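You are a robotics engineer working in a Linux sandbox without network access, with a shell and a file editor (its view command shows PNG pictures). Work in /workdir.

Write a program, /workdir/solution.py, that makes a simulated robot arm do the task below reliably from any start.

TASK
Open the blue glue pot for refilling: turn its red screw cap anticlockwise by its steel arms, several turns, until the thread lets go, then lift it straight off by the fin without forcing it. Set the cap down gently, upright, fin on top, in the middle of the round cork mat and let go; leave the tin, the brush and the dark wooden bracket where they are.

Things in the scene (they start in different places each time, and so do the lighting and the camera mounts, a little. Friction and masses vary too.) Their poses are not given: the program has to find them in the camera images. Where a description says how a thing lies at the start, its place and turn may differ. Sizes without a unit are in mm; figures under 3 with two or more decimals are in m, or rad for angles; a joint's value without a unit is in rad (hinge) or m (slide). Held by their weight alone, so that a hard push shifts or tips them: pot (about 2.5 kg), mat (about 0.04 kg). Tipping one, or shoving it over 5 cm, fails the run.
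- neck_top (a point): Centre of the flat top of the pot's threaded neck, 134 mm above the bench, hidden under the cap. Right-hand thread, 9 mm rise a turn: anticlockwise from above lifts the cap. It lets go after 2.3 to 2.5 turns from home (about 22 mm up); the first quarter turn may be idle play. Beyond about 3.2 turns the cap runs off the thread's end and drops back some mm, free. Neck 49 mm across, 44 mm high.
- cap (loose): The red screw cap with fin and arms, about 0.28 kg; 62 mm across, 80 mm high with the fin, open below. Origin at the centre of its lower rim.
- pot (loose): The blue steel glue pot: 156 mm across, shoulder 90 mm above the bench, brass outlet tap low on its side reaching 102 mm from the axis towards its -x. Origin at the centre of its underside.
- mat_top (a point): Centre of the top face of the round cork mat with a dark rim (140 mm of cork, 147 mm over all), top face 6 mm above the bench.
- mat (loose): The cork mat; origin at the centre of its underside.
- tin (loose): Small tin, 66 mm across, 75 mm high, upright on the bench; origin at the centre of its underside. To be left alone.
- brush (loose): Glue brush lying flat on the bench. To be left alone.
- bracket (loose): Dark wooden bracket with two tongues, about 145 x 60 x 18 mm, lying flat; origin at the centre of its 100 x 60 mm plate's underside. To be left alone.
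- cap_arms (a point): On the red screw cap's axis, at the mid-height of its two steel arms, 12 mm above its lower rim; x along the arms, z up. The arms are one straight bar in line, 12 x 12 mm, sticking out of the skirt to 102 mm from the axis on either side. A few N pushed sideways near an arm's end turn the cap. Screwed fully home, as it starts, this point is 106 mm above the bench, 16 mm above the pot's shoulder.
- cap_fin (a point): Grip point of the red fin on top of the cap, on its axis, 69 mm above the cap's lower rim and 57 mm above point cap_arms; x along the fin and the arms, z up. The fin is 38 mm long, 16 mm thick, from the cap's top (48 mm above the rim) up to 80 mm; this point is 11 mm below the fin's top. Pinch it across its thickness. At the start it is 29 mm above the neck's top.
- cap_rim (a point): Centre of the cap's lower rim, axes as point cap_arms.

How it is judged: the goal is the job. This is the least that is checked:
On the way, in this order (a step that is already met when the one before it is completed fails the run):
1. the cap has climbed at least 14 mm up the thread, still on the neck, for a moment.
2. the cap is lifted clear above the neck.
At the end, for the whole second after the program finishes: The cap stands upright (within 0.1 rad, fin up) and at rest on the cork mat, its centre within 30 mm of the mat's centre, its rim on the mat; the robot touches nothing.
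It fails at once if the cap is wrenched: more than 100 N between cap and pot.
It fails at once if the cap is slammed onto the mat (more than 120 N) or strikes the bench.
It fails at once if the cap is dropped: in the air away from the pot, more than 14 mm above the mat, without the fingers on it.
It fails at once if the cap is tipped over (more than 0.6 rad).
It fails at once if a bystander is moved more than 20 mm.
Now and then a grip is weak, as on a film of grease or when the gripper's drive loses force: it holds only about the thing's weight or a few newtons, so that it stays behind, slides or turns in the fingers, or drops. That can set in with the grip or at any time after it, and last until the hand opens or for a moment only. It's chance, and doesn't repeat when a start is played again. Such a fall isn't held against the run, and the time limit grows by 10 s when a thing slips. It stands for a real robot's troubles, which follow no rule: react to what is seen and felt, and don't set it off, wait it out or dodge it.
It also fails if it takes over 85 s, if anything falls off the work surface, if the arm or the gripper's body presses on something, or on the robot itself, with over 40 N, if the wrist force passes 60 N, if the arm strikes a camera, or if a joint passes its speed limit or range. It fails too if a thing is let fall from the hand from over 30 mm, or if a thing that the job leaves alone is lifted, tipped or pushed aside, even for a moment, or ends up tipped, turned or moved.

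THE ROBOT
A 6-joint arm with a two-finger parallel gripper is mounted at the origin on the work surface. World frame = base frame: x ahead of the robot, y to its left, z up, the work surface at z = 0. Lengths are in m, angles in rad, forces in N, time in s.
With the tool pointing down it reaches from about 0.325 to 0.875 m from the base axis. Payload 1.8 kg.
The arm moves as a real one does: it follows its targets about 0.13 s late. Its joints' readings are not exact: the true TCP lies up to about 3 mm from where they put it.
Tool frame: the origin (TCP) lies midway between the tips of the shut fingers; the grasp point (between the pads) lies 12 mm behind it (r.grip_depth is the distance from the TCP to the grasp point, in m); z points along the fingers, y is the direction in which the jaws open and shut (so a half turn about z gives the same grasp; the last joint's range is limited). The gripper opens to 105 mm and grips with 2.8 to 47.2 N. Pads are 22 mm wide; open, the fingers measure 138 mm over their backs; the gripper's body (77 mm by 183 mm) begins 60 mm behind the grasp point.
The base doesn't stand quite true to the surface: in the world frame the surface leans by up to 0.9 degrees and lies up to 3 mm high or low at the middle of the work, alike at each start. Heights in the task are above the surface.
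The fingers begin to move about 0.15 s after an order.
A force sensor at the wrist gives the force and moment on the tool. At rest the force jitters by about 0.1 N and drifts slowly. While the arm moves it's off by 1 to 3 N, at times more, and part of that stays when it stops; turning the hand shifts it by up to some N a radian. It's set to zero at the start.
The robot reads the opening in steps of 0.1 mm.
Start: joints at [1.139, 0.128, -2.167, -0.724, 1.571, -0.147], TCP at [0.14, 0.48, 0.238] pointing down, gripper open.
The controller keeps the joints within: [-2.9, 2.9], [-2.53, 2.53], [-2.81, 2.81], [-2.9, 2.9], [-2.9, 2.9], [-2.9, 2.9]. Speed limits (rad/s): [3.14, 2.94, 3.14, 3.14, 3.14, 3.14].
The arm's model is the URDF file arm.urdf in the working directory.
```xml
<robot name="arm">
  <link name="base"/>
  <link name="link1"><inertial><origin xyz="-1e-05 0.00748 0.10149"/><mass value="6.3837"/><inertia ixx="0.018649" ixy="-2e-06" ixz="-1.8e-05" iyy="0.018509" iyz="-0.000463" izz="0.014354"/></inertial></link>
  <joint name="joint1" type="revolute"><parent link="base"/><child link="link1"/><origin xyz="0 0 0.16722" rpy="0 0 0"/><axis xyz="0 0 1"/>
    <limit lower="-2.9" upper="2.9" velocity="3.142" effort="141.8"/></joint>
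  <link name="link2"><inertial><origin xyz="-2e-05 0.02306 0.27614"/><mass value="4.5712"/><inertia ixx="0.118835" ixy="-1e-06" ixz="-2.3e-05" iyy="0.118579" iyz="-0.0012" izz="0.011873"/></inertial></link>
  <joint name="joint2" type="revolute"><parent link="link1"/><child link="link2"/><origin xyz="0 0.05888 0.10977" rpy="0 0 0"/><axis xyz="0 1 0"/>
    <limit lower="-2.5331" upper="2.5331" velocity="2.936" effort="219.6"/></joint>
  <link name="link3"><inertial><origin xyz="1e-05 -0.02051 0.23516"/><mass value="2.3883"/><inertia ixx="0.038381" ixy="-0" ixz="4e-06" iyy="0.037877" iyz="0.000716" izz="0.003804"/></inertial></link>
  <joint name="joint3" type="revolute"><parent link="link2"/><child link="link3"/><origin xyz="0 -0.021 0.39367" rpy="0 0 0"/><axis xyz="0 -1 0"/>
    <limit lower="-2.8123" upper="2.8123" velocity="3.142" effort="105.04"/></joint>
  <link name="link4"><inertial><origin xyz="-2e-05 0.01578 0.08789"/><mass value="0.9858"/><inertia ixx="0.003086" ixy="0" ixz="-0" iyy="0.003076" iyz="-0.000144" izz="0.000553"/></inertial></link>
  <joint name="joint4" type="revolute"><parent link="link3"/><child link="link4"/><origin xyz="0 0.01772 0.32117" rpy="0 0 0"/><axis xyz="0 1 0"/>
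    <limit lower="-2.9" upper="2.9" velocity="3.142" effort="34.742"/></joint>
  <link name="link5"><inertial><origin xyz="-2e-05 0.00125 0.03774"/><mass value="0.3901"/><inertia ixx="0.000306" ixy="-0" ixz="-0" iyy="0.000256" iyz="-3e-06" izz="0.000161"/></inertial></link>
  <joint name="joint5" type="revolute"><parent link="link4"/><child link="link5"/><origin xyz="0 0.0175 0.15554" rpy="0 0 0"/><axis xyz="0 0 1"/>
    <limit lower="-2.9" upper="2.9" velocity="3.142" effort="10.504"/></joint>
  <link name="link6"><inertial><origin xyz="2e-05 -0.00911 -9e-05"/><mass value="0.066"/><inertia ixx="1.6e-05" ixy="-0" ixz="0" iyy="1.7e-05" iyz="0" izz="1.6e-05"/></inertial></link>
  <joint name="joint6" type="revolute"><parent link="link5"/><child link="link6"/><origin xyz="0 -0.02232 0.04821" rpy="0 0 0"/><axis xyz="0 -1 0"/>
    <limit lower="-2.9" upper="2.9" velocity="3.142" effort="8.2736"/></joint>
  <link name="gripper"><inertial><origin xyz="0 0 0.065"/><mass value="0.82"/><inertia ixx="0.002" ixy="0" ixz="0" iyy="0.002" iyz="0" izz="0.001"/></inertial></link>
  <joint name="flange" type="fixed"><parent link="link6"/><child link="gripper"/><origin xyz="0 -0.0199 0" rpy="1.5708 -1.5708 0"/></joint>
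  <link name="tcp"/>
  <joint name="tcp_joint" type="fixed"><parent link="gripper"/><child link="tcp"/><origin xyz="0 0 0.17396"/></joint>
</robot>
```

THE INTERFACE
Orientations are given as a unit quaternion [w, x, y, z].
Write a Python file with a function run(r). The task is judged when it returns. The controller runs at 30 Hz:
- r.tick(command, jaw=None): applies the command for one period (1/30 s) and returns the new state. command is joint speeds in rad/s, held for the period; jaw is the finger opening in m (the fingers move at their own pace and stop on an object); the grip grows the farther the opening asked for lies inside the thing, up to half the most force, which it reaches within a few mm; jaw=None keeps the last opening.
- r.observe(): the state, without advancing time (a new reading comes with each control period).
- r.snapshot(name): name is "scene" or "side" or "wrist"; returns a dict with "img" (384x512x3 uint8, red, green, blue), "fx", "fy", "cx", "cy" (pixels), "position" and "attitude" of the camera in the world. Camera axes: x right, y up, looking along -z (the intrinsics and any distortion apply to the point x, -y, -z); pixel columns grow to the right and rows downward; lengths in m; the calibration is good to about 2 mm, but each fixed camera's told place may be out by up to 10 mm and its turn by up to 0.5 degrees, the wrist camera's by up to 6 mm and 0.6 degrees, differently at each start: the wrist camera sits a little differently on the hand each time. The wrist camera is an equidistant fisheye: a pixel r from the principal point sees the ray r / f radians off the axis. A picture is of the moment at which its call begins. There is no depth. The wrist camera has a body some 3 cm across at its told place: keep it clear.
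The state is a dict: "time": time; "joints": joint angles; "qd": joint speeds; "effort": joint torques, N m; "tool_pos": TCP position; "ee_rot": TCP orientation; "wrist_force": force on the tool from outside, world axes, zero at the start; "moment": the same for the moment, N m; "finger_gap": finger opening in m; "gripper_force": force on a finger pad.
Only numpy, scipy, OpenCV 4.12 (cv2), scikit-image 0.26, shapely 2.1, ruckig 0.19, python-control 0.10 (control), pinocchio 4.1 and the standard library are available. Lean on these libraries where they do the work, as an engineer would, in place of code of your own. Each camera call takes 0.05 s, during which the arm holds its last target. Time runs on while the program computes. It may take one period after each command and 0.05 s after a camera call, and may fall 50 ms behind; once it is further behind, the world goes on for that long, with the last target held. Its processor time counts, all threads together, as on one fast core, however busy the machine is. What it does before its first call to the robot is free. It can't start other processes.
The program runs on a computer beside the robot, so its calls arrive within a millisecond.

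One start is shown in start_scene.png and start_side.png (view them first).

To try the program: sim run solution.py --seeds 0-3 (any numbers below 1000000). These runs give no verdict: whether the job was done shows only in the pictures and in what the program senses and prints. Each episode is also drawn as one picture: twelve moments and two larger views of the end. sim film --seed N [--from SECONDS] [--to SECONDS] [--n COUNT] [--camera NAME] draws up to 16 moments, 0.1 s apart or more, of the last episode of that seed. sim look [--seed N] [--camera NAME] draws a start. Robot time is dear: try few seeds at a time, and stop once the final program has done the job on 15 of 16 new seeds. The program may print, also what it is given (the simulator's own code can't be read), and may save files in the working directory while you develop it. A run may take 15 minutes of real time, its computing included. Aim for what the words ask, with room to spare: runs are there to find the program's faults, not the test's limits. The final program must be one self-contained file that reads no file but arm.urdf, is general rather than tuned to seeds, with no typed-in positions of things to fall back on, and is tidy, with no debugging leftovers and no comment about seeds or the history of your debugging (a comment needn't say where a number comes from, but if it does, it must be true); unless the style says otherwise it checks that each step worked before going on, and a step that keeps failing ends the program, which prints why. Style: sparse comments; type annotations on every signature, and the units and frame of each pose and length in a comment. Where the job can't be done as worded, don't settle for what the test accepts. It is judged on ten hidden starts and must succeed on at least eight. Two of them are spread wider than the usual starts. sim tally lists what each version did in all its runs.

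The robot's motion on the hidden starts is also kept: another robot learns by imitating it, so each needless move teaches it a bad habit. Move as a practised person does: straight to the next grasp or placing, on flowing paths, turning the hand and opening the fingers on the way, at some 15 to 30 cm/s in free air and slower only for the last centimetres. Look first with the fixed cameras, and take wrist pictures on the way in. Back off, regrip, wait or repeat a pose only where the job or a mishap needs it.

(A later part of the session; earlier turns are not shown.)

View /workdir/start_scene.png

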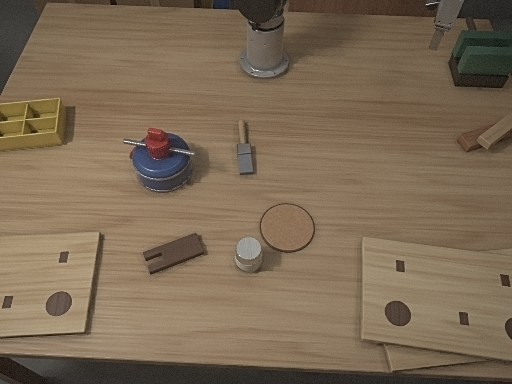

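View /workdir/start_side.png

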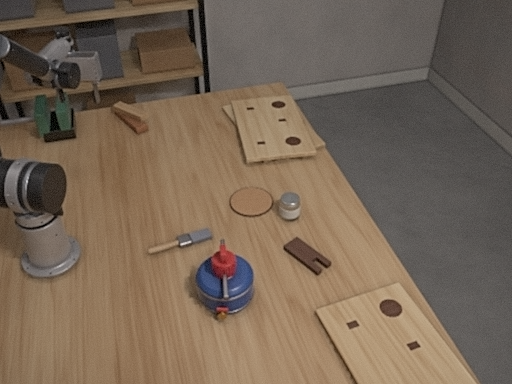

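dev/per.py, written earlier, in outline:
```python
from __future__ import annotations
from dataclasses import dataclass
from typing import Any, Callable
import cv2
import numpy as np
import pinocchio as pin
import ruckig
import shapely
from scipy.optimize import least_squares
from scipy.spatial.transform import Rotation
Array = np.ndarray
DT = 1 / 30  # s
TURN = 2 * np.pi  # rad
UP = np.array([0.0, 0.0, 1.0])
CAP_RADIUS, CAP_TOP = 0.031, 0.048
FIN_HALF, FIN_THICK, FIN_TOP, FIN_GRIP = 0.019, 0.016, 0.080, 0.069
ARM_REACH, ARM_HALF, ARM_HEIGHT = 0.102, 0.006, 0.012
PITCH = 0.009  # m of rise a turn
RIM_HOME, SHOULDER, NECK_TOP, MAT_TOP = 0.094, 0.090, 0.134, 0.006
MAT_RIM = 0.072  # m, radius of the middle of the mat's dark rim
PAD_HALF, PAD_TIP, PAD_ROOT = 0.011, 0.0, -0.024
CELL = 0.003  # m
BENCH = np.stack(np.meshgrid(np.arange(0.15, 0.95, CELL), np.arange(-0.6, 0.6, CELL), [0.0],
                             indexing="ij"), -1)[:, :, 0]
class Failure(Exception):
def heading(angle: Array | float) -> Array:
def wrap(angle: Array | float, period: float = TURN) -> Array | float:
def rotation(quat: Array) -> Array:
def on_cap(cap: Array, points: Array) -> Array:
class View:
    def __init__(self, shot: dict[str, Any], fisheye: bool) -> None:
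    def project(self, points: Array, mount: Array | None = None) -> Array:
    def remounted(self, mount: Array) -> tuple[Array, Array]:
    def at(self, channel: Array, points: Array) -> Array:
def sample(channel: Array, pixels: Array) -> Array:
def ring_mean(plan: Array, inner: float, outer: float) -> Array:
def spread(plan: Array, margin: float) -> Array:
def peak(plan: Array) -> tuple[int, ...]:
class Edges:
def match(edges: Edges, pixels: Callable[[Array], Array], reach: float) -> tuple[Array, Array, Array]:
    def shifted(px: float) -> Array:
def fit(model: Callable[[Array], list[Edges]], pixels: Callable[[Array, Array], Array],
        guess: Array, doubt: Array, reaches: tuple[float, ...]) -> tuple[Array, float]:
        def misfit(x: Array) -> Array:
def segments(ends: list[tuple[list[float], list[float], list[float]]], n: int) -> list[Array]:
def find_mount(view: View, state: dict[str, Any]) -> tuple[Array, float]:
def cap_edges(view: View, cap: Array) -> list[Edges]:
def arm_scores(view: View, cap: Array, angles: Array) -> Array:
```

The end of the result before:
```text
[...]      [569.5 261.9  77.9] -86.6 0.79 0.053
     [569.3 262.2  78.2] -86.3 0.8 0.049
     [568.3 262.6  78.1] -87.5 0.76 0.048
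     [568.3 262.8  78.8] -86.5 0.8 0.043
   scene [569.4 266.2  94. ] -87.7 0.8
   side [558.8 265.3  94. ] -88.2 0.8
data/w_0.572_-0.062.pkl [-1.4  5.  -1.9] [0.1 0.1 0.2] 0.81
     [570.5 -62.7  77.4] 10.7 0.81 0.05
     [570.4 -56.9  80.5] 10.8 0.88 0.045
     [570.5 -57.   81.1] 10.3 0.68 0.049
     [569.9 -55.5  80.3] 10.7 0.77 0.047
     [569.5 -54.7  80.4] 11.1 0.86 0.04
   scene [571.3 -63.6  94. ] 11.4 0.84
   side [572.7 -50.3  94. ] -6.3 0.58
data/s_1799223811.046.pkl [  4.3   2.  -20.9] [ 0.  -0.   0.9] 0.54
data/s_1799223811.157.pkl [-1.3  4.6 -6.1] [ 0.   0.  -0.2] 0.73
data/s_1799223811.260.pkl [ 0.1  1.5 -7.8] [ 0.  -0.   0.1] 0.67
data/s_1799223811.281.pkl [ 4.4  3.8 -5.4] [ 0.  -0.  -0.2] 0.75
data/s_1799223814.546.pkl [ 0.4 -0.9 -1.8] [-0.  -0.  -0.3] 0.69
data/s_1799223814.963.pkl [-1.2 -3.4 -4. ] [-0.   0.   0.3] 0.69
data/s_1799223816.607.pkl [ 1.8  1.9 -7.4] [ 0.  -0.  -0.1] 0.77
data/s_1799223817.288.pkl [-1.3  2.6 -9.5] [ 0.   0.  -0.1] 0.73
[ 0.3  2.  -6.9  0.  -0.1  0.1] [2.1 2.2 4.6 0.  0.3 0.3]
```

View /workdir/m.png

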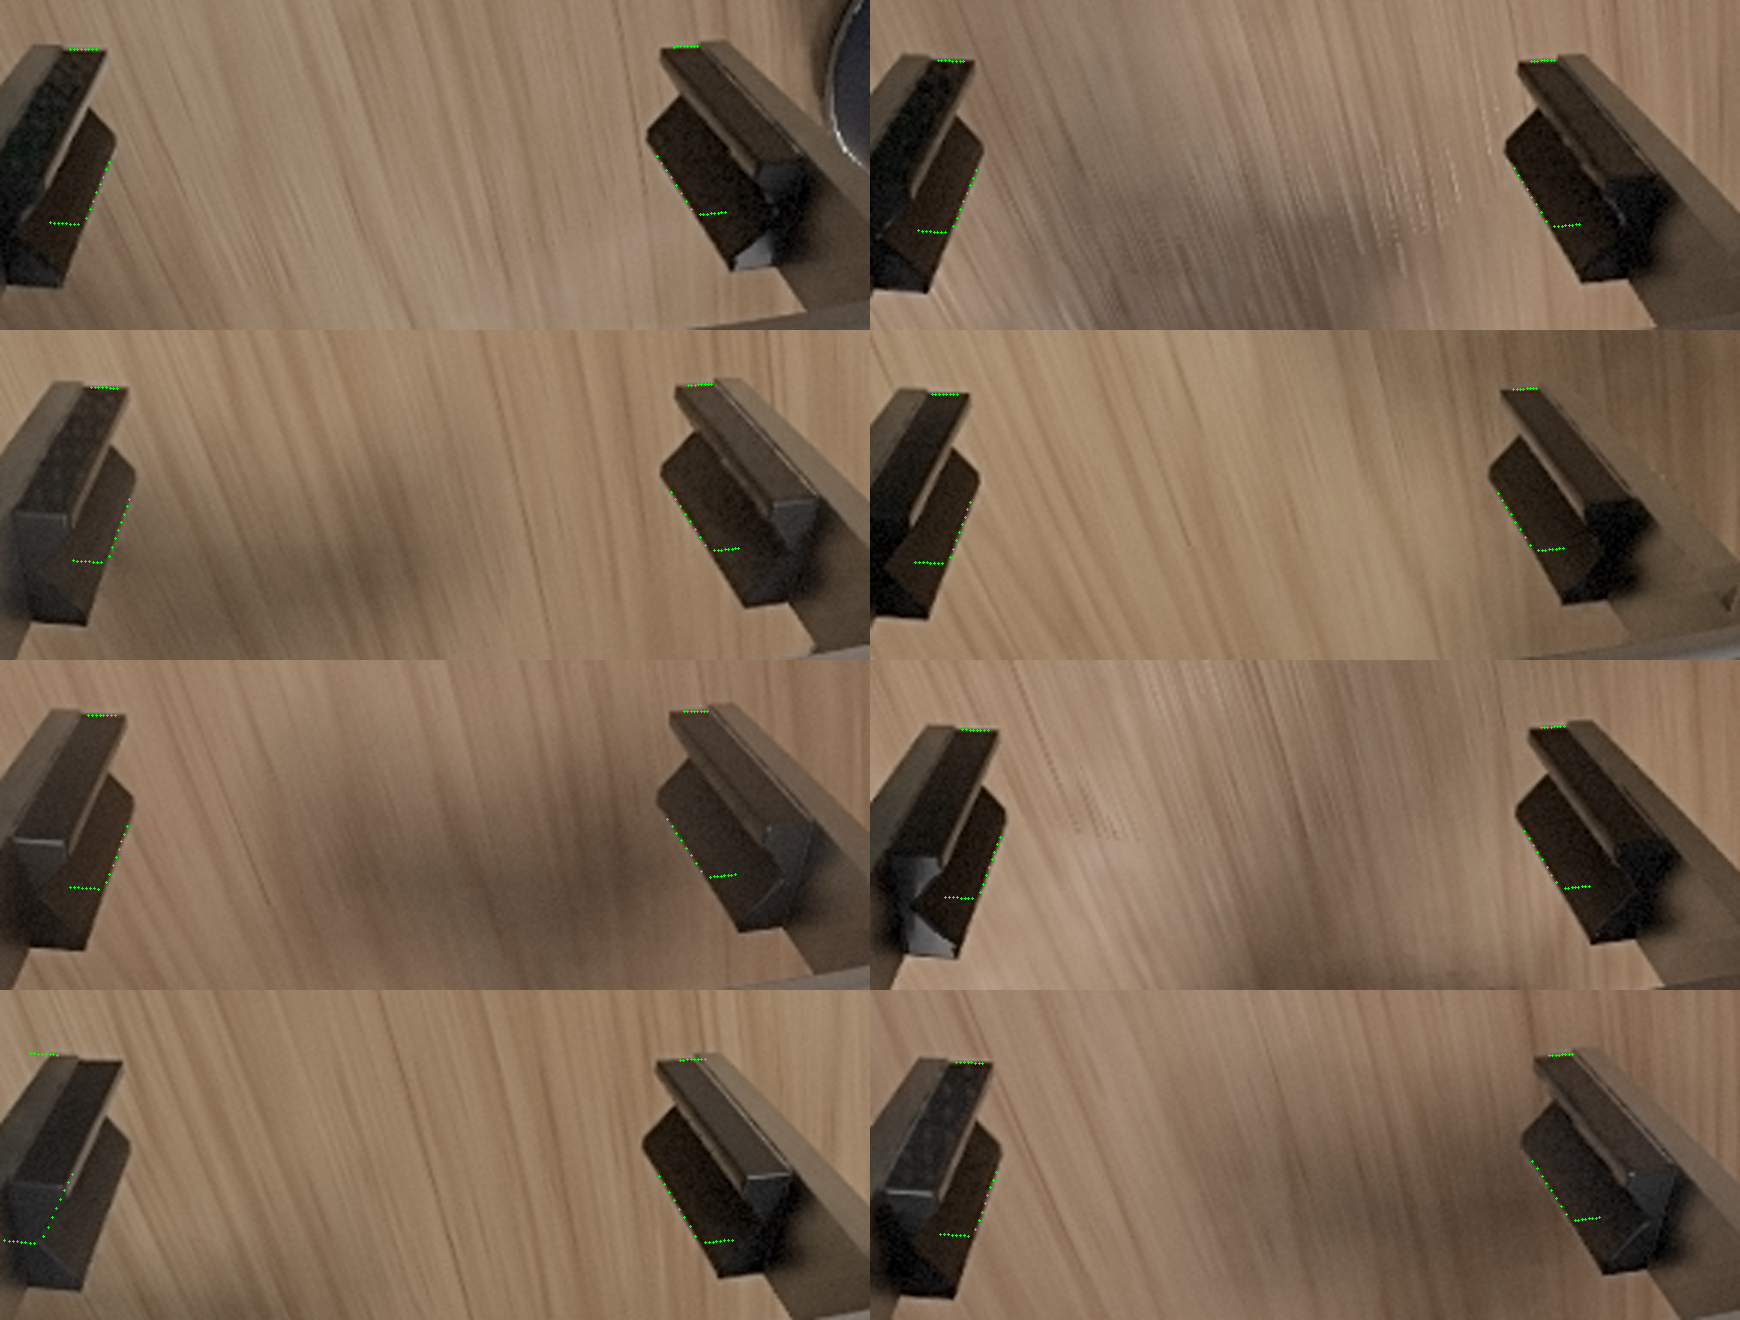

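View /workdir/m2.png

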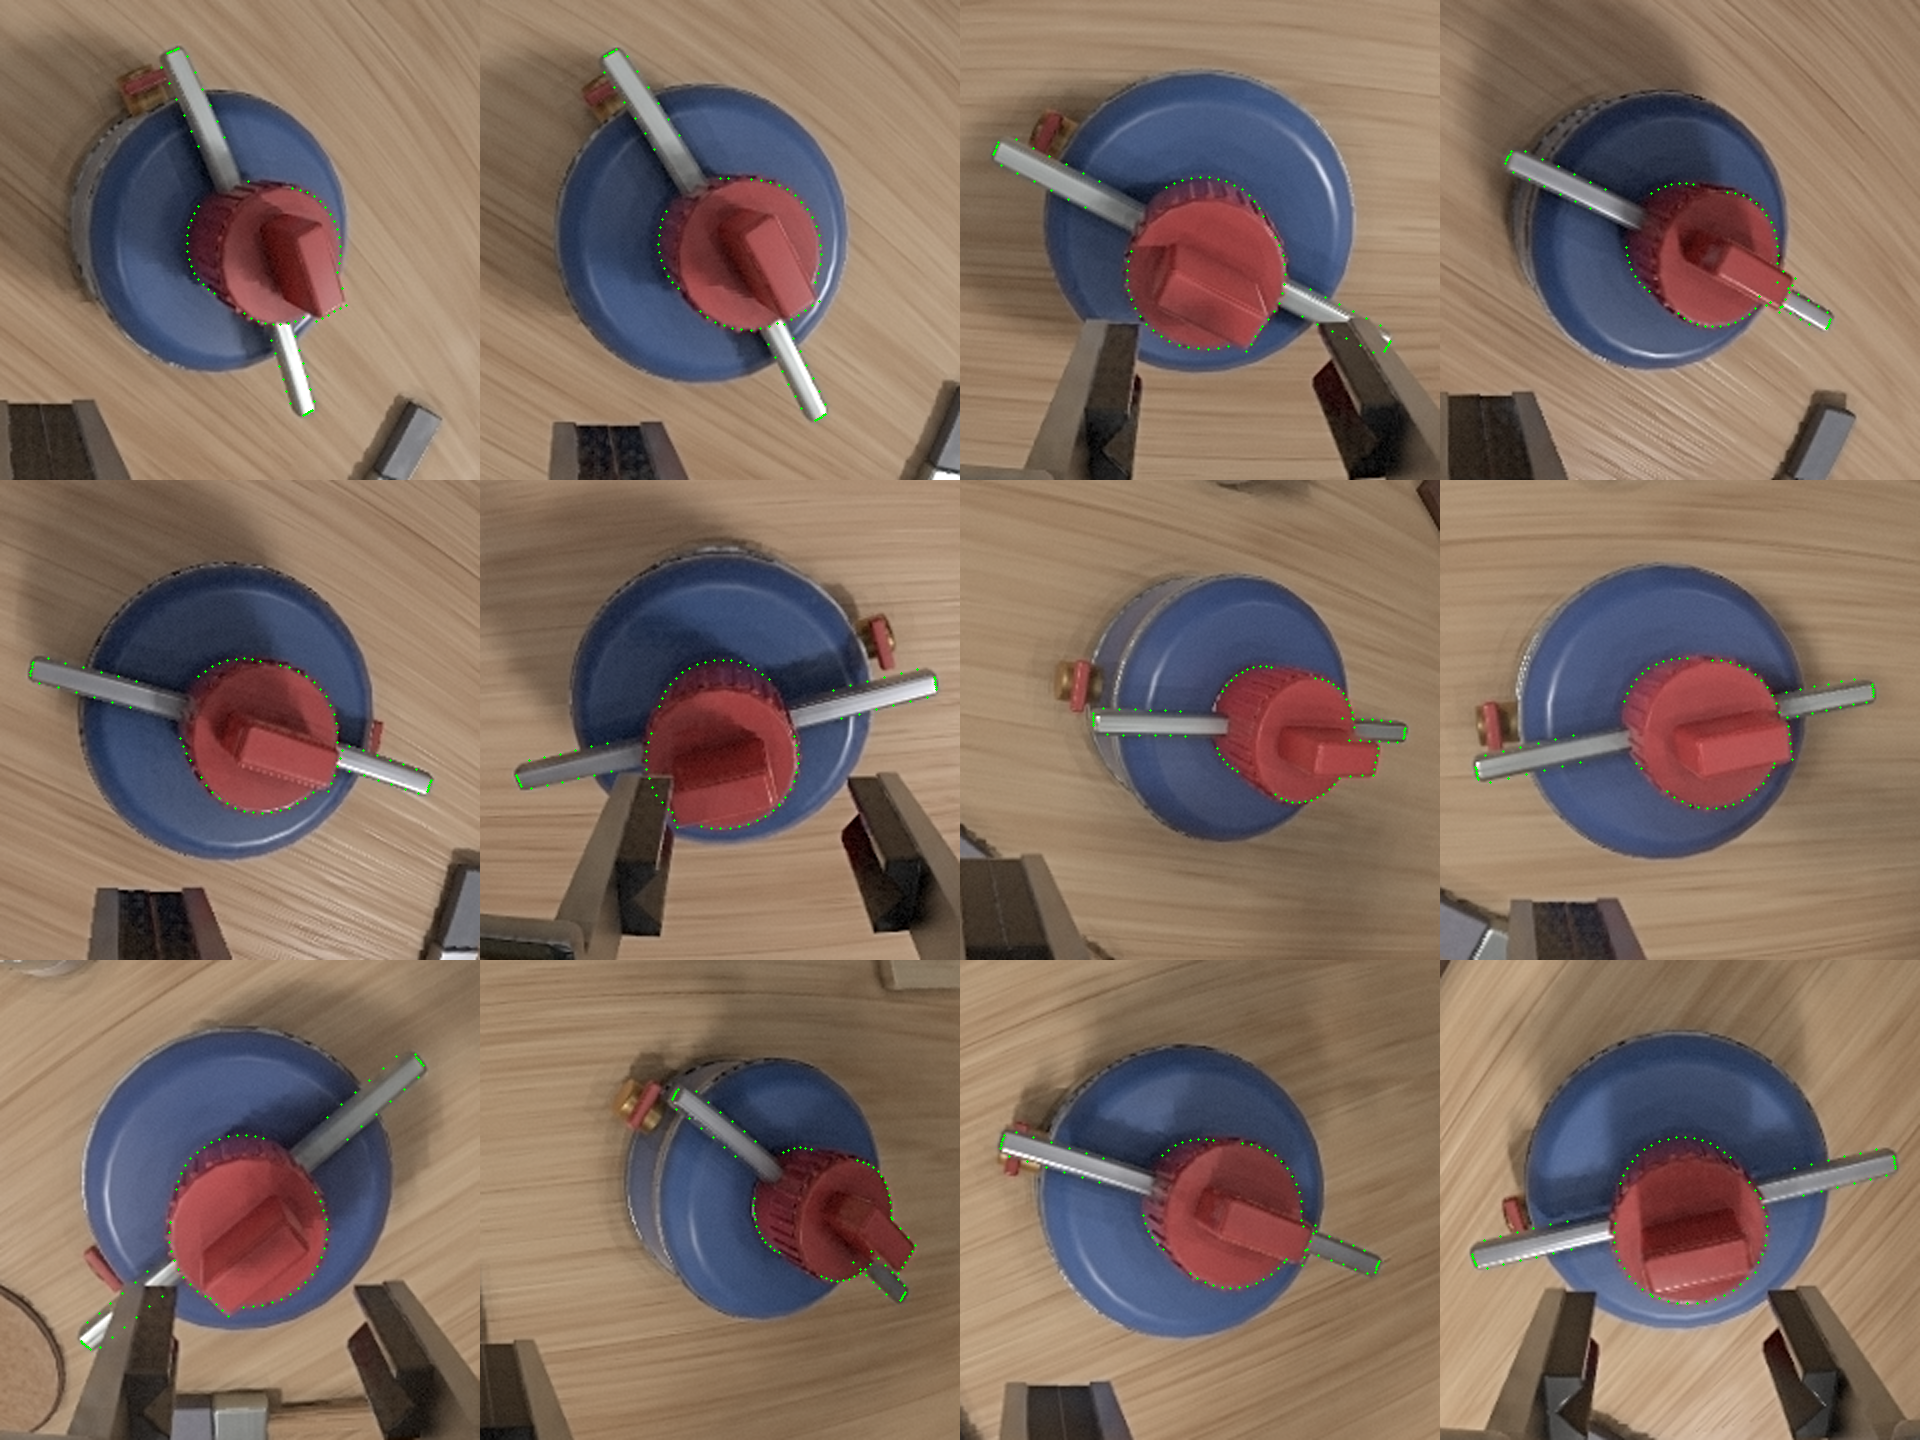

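```bash
cd /workdir; cat > dev/t2.py <<'E'
import sys;sys.path.insert(0,'dev')
import per;from per import *
import pickle,glob,time
np.set_printoptions(precision=2,suppress=True,linewidth=200)
D=[pickle.load(open(f,'rb')) for f in sorted(glob.glob('data/w_*'))+sorted(glob.glob('data/s_*'))]
# shape: tip z, root z, half width, inner y offset, ridge x | top r, bottom r, bar end, bar side, fin top, cap top
S0=np.array([0,-35,10.5,0,9,30,30.5,102,5.5,80,48.])*1e-3;SS=np.array([2,5,.7,2,2,2,2,2,2,1,1])*1e-3
def pads(S,gap):
    e=[]
    for s in(-1,1):
        y=s*(gap/2+S[3])
        e+=[([S[2],y+s*.0015,S[0]],[S[2],y+s*.006,S[0]],[0,0,1]),([-S[2],y+s*.0015,S[1]],[-S[2],y+s*.006,S[1]],[-1,0,0])]
        if gap>.1:e+=[([-S[2],y,S[0]-.004],[-S[2],y,S[1]+.003],[0,-s,0]),([S[4],y,S[0]-.002],[S[4],y,S[0]-.009],[0,-s,0])]
        elif gap>.01 and s>0:e+=[([-S[2],y,S[0]-.014],[-S[2],y,S[1]+.003],[0,-s,0])]
        elif gap>.01:e+=[([-S[2],y,S[0]-.014],[-S[2],y,S[1]+.003],[0,-s,0])]
    return segments(e,6)
def morph(P,S):
    P=P.copy();r=np.hypot(P[:,0],P[:,1]);z=P[:,2].copy()
    t=np.isclose(z,.048);b=np.isclose(z,0);f=np.isclose(z,.08);a=~(t|b|f)
    P[t,:2]*=S[5]/.031;P[b,:2]*=S[6]/.031;P[t,2]=S[10];P[f,2]=S[9]
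    en=a&np.isclose(abs(P[:,0]),.102);P[en,0]*=S[7]/.102;P[a&~en,1]*=S[8]/.0055
    return P
n=len(D);x=np.zeros(len(S0)+n*10)
V=[[(View(s,True),st) for s,st in [(d['wrist'],d['state'])]+d.get('S',[])] for d in D]
C0=[]
for d,v in zip(D,V):
    C0.append(fit_cap(v[3][0],np.r_[d['c'],0],np.array([.01,.01,.01]))[0] if 'S' in d else np.zeros(4))
sc=np.r_[[.003]*3,[.005]*3,.05,.05,.05,.2]
def un(x):
    S=S0+x[:len(S0)]*SS;Y=x[len(S0):].reshape(n,10)*sc;return S,Y[:,:6],Y[:,6:]+C0
for reach in(12,8,5,3,2.5):
    S,M,C=un(x);obs=[]
    for k in range(n):
        for j,(v,st) in enumerate(V[k]):
            R=rotation(st['ee_rot']);g=st['finger_gap']
            if j in(0,3,6):
                E=Edges(*pads(S,g),v.light,.08);P,seen,nor=match(E,lambda p:v.project(p@R.T+st['tool_pos'],M[k]),reach)
                idx=[np.where((E.points==p).all(1))[0][0] for p in P];obs.append((0,k,v,(R,st['tool_pos'],g,idx),seen,nor))
            if j>=2:
                for E in cap_edges(v,C[k]):
                    P,seen,nor=match(E,lambda p:v.project(on_cap(C[k],morph(p,S)),M[k]),reach);obs.append((1,k,v,P,seen,nor))
    def res(x,split=False):
        S,M,C=un(x);o=[x]
        for t,k,v,P,seen,nor in obs:
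            W=pads(S,P[2])[0][P[3]]@P[0].T+P[1] if t==0 else on_cap(C[k],morph(P,S))
            o.append(((v.project(W,M[k])-seen)*nor).sum(1))
        return o if split else np.concatenate(o)
    x=least_squares(res,x,loss='soft_l1',f_scale=reach/5,max_nfev=8).x;S,M,C=un(x);print(S*1e3)
o=res(x,True)[1:];print([np.median(np.abs(np.concatenate([r for r,b in zip(o,obs) if b[0]==t]))) for t in(0,1)])
M=M*np.r_[[1e3]*3,[57.3]*3];print(M,M.mean(0));print(C[:6]*1e3)
E
time python3 dev/t2.py
```

```text
[ -5.47 -36.16  10.81   0.09   7.73  31.3   30.1   99.86   4.95  75.95  44.32]
[ -8.67 -36.82  11.78   0.17   6.9   30.78  30.12  99.7    4.79  76.41  46.03]
[ -9.72 -37.53  11.87   0.09   6.94  30.97  30.5   99.53   4.7   76.34  45.12]
[ -9.28 -38.02  11.7    0.08   7.23  31.01  30.5   99.53   4.61  76.39  44.96]
[ -8.71 -38.24  11.53   0.04   7.47  31.    30.5   99.51   4.54  76.33  44.9 ]
[np.float64(0.3047077278049269), np.float64(0.4687629553040219)]
[[ 0.31 -2.35 -3.87  0.18 -0.25  0.03]
 [ 2.99  0.67  0.83  0.03  0.18  0.22]
 [-2.79  0.09 -1.34 -0.13 -0.08  0.15]
 [ 3.66  1.39  4.76  0.01 -0.32 -0.4 ]
 [-2.13 -0.55 -0.13 -0.05 -0.02  0.02]
 [-1.25  2.4   3.8   0.2   0.07  0.26]
 [-0.61  2.77  3.3   0.07  0.    0.38]
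 [-1.28  2.29 -0.34  0.05  0.13  0.01]
 [ 0.17 -0.69 -2.07 -0.01 -0.04  0.07]
 [ 4.47  1.29  0.79  0.07 -0.05 -0.09]
 [-1.54 -2.48 -1.59 -0.03  0.04  1.5 ]
 [-0.73 -3.04 -6.03 -0.01  0.06  0.16]
 [ 1.81 -0.35 -1.25 -0.02 -0.08 -0.11]
 [-1.35  0.38 -4.02 -0.03  0.03 -0.05]] [ 0.12  0.13 -0.51  0.02 -0.02  0.15]
[[  438.46   277.55    90.35  1145.61]
 [  486.09   237.47    90.91 -1404.64]
 [  516.57   -29.74    92.4  -1399.18]
 [  553.11  -245.19    92.72   897.55]
 [  569.02   263.      91.23 -1522.64]
 [  571.32   -55.9     93.2    196.82]]

real	1m41.246s
user	1m53.932s
sys	0m1.421s
```

```bash
cd /workdir; python3 - <<'E'
import pickle,glob,cv2,numpy as np
D=[pickle.load(open(f,'rb')) for f in sorted(glob.glob('data/w_*'))]
d=D[4]
def z(img,x,y,w,h,k=8):
    o=cv2.resize(((img[y:y+h,x:x+w,::-1]/255)**.7*255).astype(np.uint8),None,fx=k,fy=k,interpolation=cv2.INTER_CUBIC)
    for u in range(0,w,10):cv2.putText(o,str(x+u),(u*k,12),0,.4,(0,255,0));cv2.line(o,(u*k+k//2,14),(u*k+k//2,22),(0,255,0))
    for u in range(10,h,10):cv2.putText(o,str(y+u),(0,u*k+k//2),0,.4,(0,255,0));cv2.line(o,(26,u*k+k//2),(34,u*k+k//2),(0,255,0))
    return o
a=d['wrist']['img'];b=d['S'][2][0]['img'];c=d['S'][3][0]['img']
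cv2.imwrite('m.png',np.vstack([np.hstack([z(a,140,220,70,100),z(a,360,220,70,100),z(b,250,220,80,100)]),z(c,180,220,220,100)]))
print(d['state']['finger_gap'],d['S'][2][1]['finger_gap'],d['S'][3][1]['finger_gap'])
E
```

View /workdir/m.png

```text
0.105336 0.000504 0.047502
```

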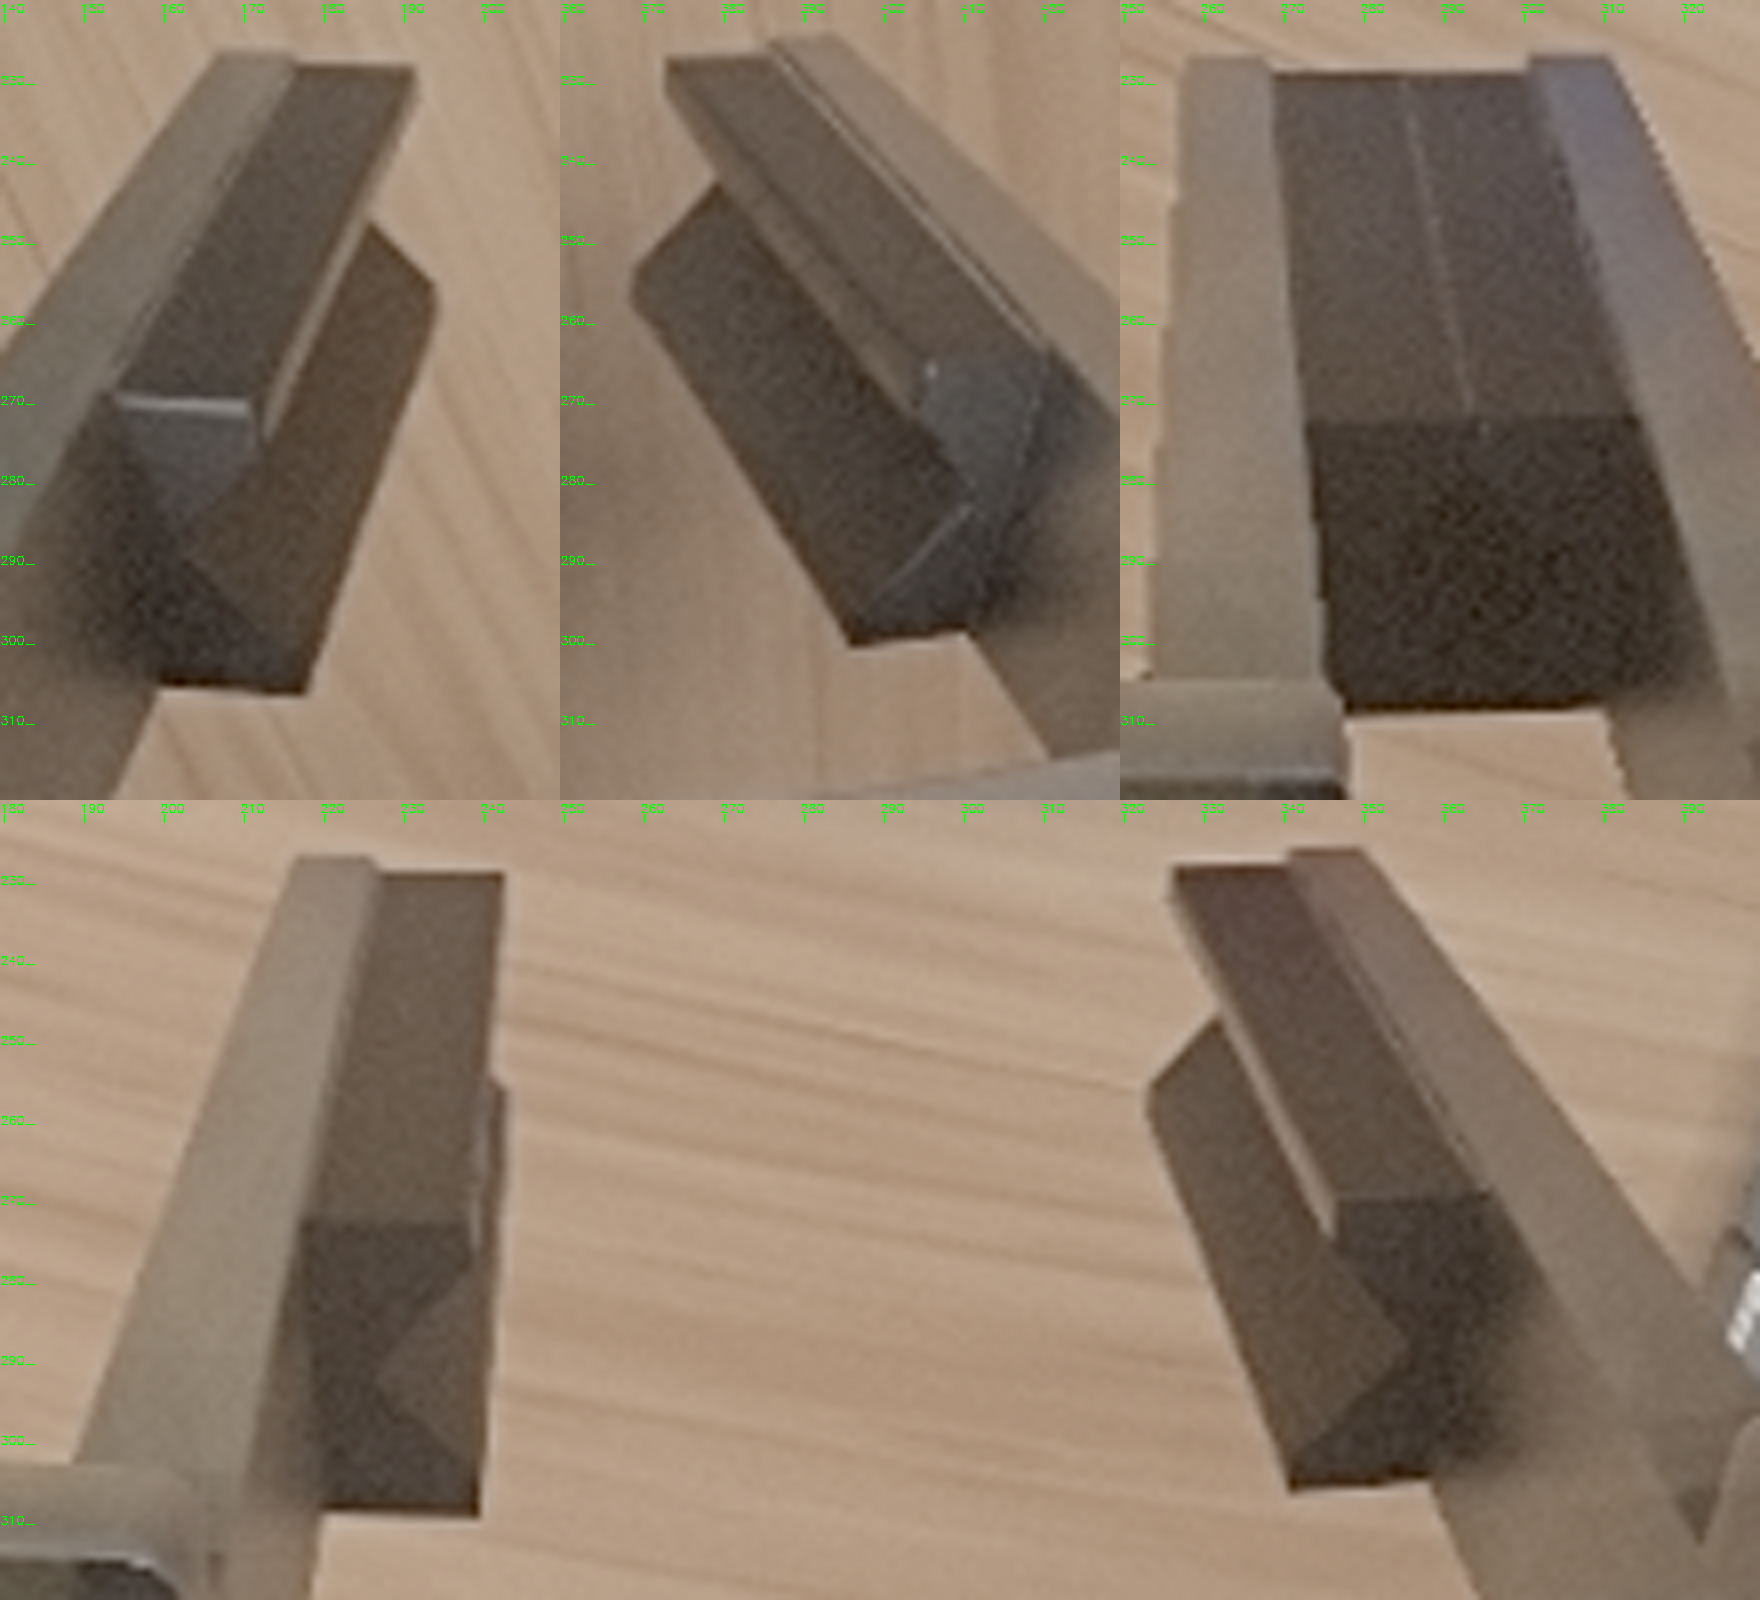

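```bash
cd /workdir; cat > dev/t3.py <<'E'
import sys;sys.path.insert(0,'dev')
from per import *
import pickle,glob
np.set_printoptions(precision=1,suppress=True,linewidth=200)
d=pickle.load(open(sorted(glob.glob('data/w_*'))[4],'rb'))
v=View(d['wrist'],True);st=d['state'];R=rotation(st['ee_rot']);m=np.r_[-2.13e-3,-.55e-3,0,0,0,0]
def g(X,Y,x0):return x0+X/8-.5,220+Y/8-.5
for name,o in dict(tip=[g(415,67,140),g(664-560,60,360),g(505,73,180),g(1172,66,180)],farroot=[g(306,694,140),g(852-560,648,360),g(481,717,180),g(1290,693,180)],fartip=[g(437,300,140),g(630-560,295,360),g(508,305,180),g(1146,300,180)],nearroot=[g(250,402,140),g(930-560,362,360),g(472,421,180),g(1337,399,180)]).items():
    def res(x):
        P=np.array([[x[0],s*(G/2+x[1]),x[2]] for G in(.10534,.0475) for s in(-1,1)])
        return (v.project(P@R.T+st['tool_pos'],m)-o).ravel()
    r=least_squares(res,np.zeros(3));print(name,r.x*1e3,r.fun)
E
python3 dev/t3.py
```

```text
tip [ 8.9 -0.  -2.4] [ 0.3  0.2  0.2 -0.5 -0.2  0.1 -0.   0.1]
farroot [-11.6  -0.1 -47.4] [ 0.2  0.3 -0.1 -0.2  0.  -0.   0.3 -0.2]
fartip [-10.3  -0.   -2.5] [ 0.3  0.4 -0.1 -1.4  0.   0.7  0.3  0.2]
nearroot [  9.3  -0.2 -47.8] [ 1.   0.1 -0.1  0.1 -0.1 -0.2  1.1 -0. ]
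```

```bash
cd /workdir; sed -i 's/^S0=.*/S0=np.array([-1,-46,10,0,8.5,30.5,30.5,100.5,5,80,48.])*1e-3;SS=np.array([2,2,.7,2,2,2,2,2,2,.3,.3])*1e-3/; s/for reach in(12,8,5,3,2.5)/for reach in(12,8,4,2.5)/' dev/t2.py; time python3 dev/t2.py
```

```text
[ -2.41 -47.11   9.83  -0.09   8.21  31.13  30.46 100.13   4.98  79.97  48.01]
[ -2.9  -46.15  10.43   0.06   8.17  36.64  30.47 100.25   4.86  79.18  48.11]
[ -6.15 -46.49  11.04  -0.08   7.65  37.87  30.5   99.6    4.7   76.86  48.  ]
[ -5.72 -46.43  10.99  -0.03   7.88  38.7   30.5   99.69   4.65  76.68  48.02]
[np.float64(0.22869673093183432), np.float64(0.534579172770443)]
[[ 0.3  -1.87 -4.18  0.22 -0.23  0.07]
 [ 2.73  1.66 -0.64 -0.1   0.12  0.35]
 [-3.01  1.04 -2.49 -0.23 -0.14  0.22]
 [ 3.97  2.12  3.83 -0.01 -0.18 -0.32]
 [-2.19  0.46 -1.31 -0.16 -0.04  0.06]
 [-1.24  2.99  3.08  0.22  0.05  0.19]
 [-0.68  3.6   2.24  0.03 -0.05  0.38]
 [-1.55  3.11 -0.65  0.01 -0.13 -0.33]
 [-0.84 -0.17 -2.39  0.04 -0.45  0.  ]
 [ 4.16  1.95  0.03  0.08 -0.17 -0.15]
 [ 0.31 -2.74  3.8   0.01 -0.1  -0.41]
 [-1.04 -4.88  1.99 -0.03 -0.08  0.27]
 [ 1.88 -0.13 -1.2   0.11 -0.08 -0.22]
 [-1.3   0.94 -4.18 -0.   -0.05 -0.23]] [ 0.11  0.58 -0.15  0.01 -0.11 -0.01]
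[[  438.73   277.83    89.37  1146.94]
 [  486.04   237.28    88.63 -1401.19]
 [  516.84   -29.72    90.92 -1398.56]
 [  553.57  -245.05    91.08   898.81]
 [  569.18   263.04    89.43 -1521.27]
 [  571.59   -56.23    92.01   195.94]]

real	1m12.150s
user	1m20.274s
sys	0m0.484s
```

```bash
cd /workdir; python3 - <<'E'
s=open('dev/t2.py').read()
s=s.replace("t=np.isclose(z,.048);b=np.isclose(z,0);f=np.isclose(z,.08)","t=abs(z-.048)<1e-3;b=abs(z)<1e-3;f=abs(z-.08)<1e-3").replace("P[t,2]=S[10];P[f,2]=S[9]","P[t,2]+=S[10]-.048;P[f,2]+=S[9]-.08").replace("np.isclose(abs(P[:,0]),.102)","(abs(P[:,0])>.1)")
s=s.replace("v.light,.08","np.exp(v.light),20").replace("SS=np.array([2,2,.7,2,2,2,2,2,2,.3,.3])","SS=np.array([2,2,.3,.1,2,2,2,2,2,.05,.05])")
open('dev/t2.py','w').write(s)
E
time OMP_NUM_THREADS=1 python3 dev/t2.py
```

```text
[ -1.76 -46.41  10.13  -0.03   8.21  31.1   30.04 101.     5.07  79.98  47.98]
[ -2.4  -46.35  10.35  -0.08   7.79  31.22  30.26 101.02   5.06  79.89  47.59]
[ -3.62 -46.36  10.62  -0.09   7.44  31.25  30.35 100.6    4.97  79.02  46.53]
[ -3.83 -46.39  10.66  -0.06   7.35  31.27  30.27 100.74   5.14  79.33  46.86]
[np.float64(0.25492261921694404), np.float64(0.40178391585728684)]
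[[ 0.59 -1.97 -4.11  0.41 -0.2   0.05]
 [ 3.57  0.58 -0.31  0.49  0.39  0.22]
 [-2.05  0.79 -2.49  0.01  0.15  0.05]
 [ 4.17  1.44  3.77  0.37 -0.12 -0.38]
 [-1.32  0.51 -1.14 -0.02  0.22 -0.07]
 [-0.21  2.63  3.75  0.57  0.38  0.12]
 [-0.49  3.87  2.2   0.07 -0.04  0.34]
 [-1.49  3.25 -0.76  0.08 -0.14 -0.35]
 [-0.85  0.18 -2.19  0.07 -0.5   0.02]
 [ 3.64  2.31  0.19  0.09 -0.27 -0.08]
 [ 0.1  -2.34  4.24  0.03 -0.19 -0.38]
 [-1.12 -4.64  1.75 -0.01 -0.12  0.27]
 [ 1.82 -0.12 -0.98  0.28 -0.19 -0.22]
 [-1.45  1.34 -3.53  0.07 -0.19 -0.23]] [ 0.35  0.56  0.03  0.18 -0.06 -0.04]
[[  439.16   277.47    85.7   1146.45]
 [  487.38   237.98    86.04 -1404.39]
 [  517.23   -29.87    87.75 -1400.15]
 [  554.11  -245.89    87.97   897.81]
 [  569.61   262.93    86.47 -1524.09]
 [  572.39   -56.46    88.76   192.05]]

real	0m46.482s
user	0m45.611s
sys	0m0.792s
```

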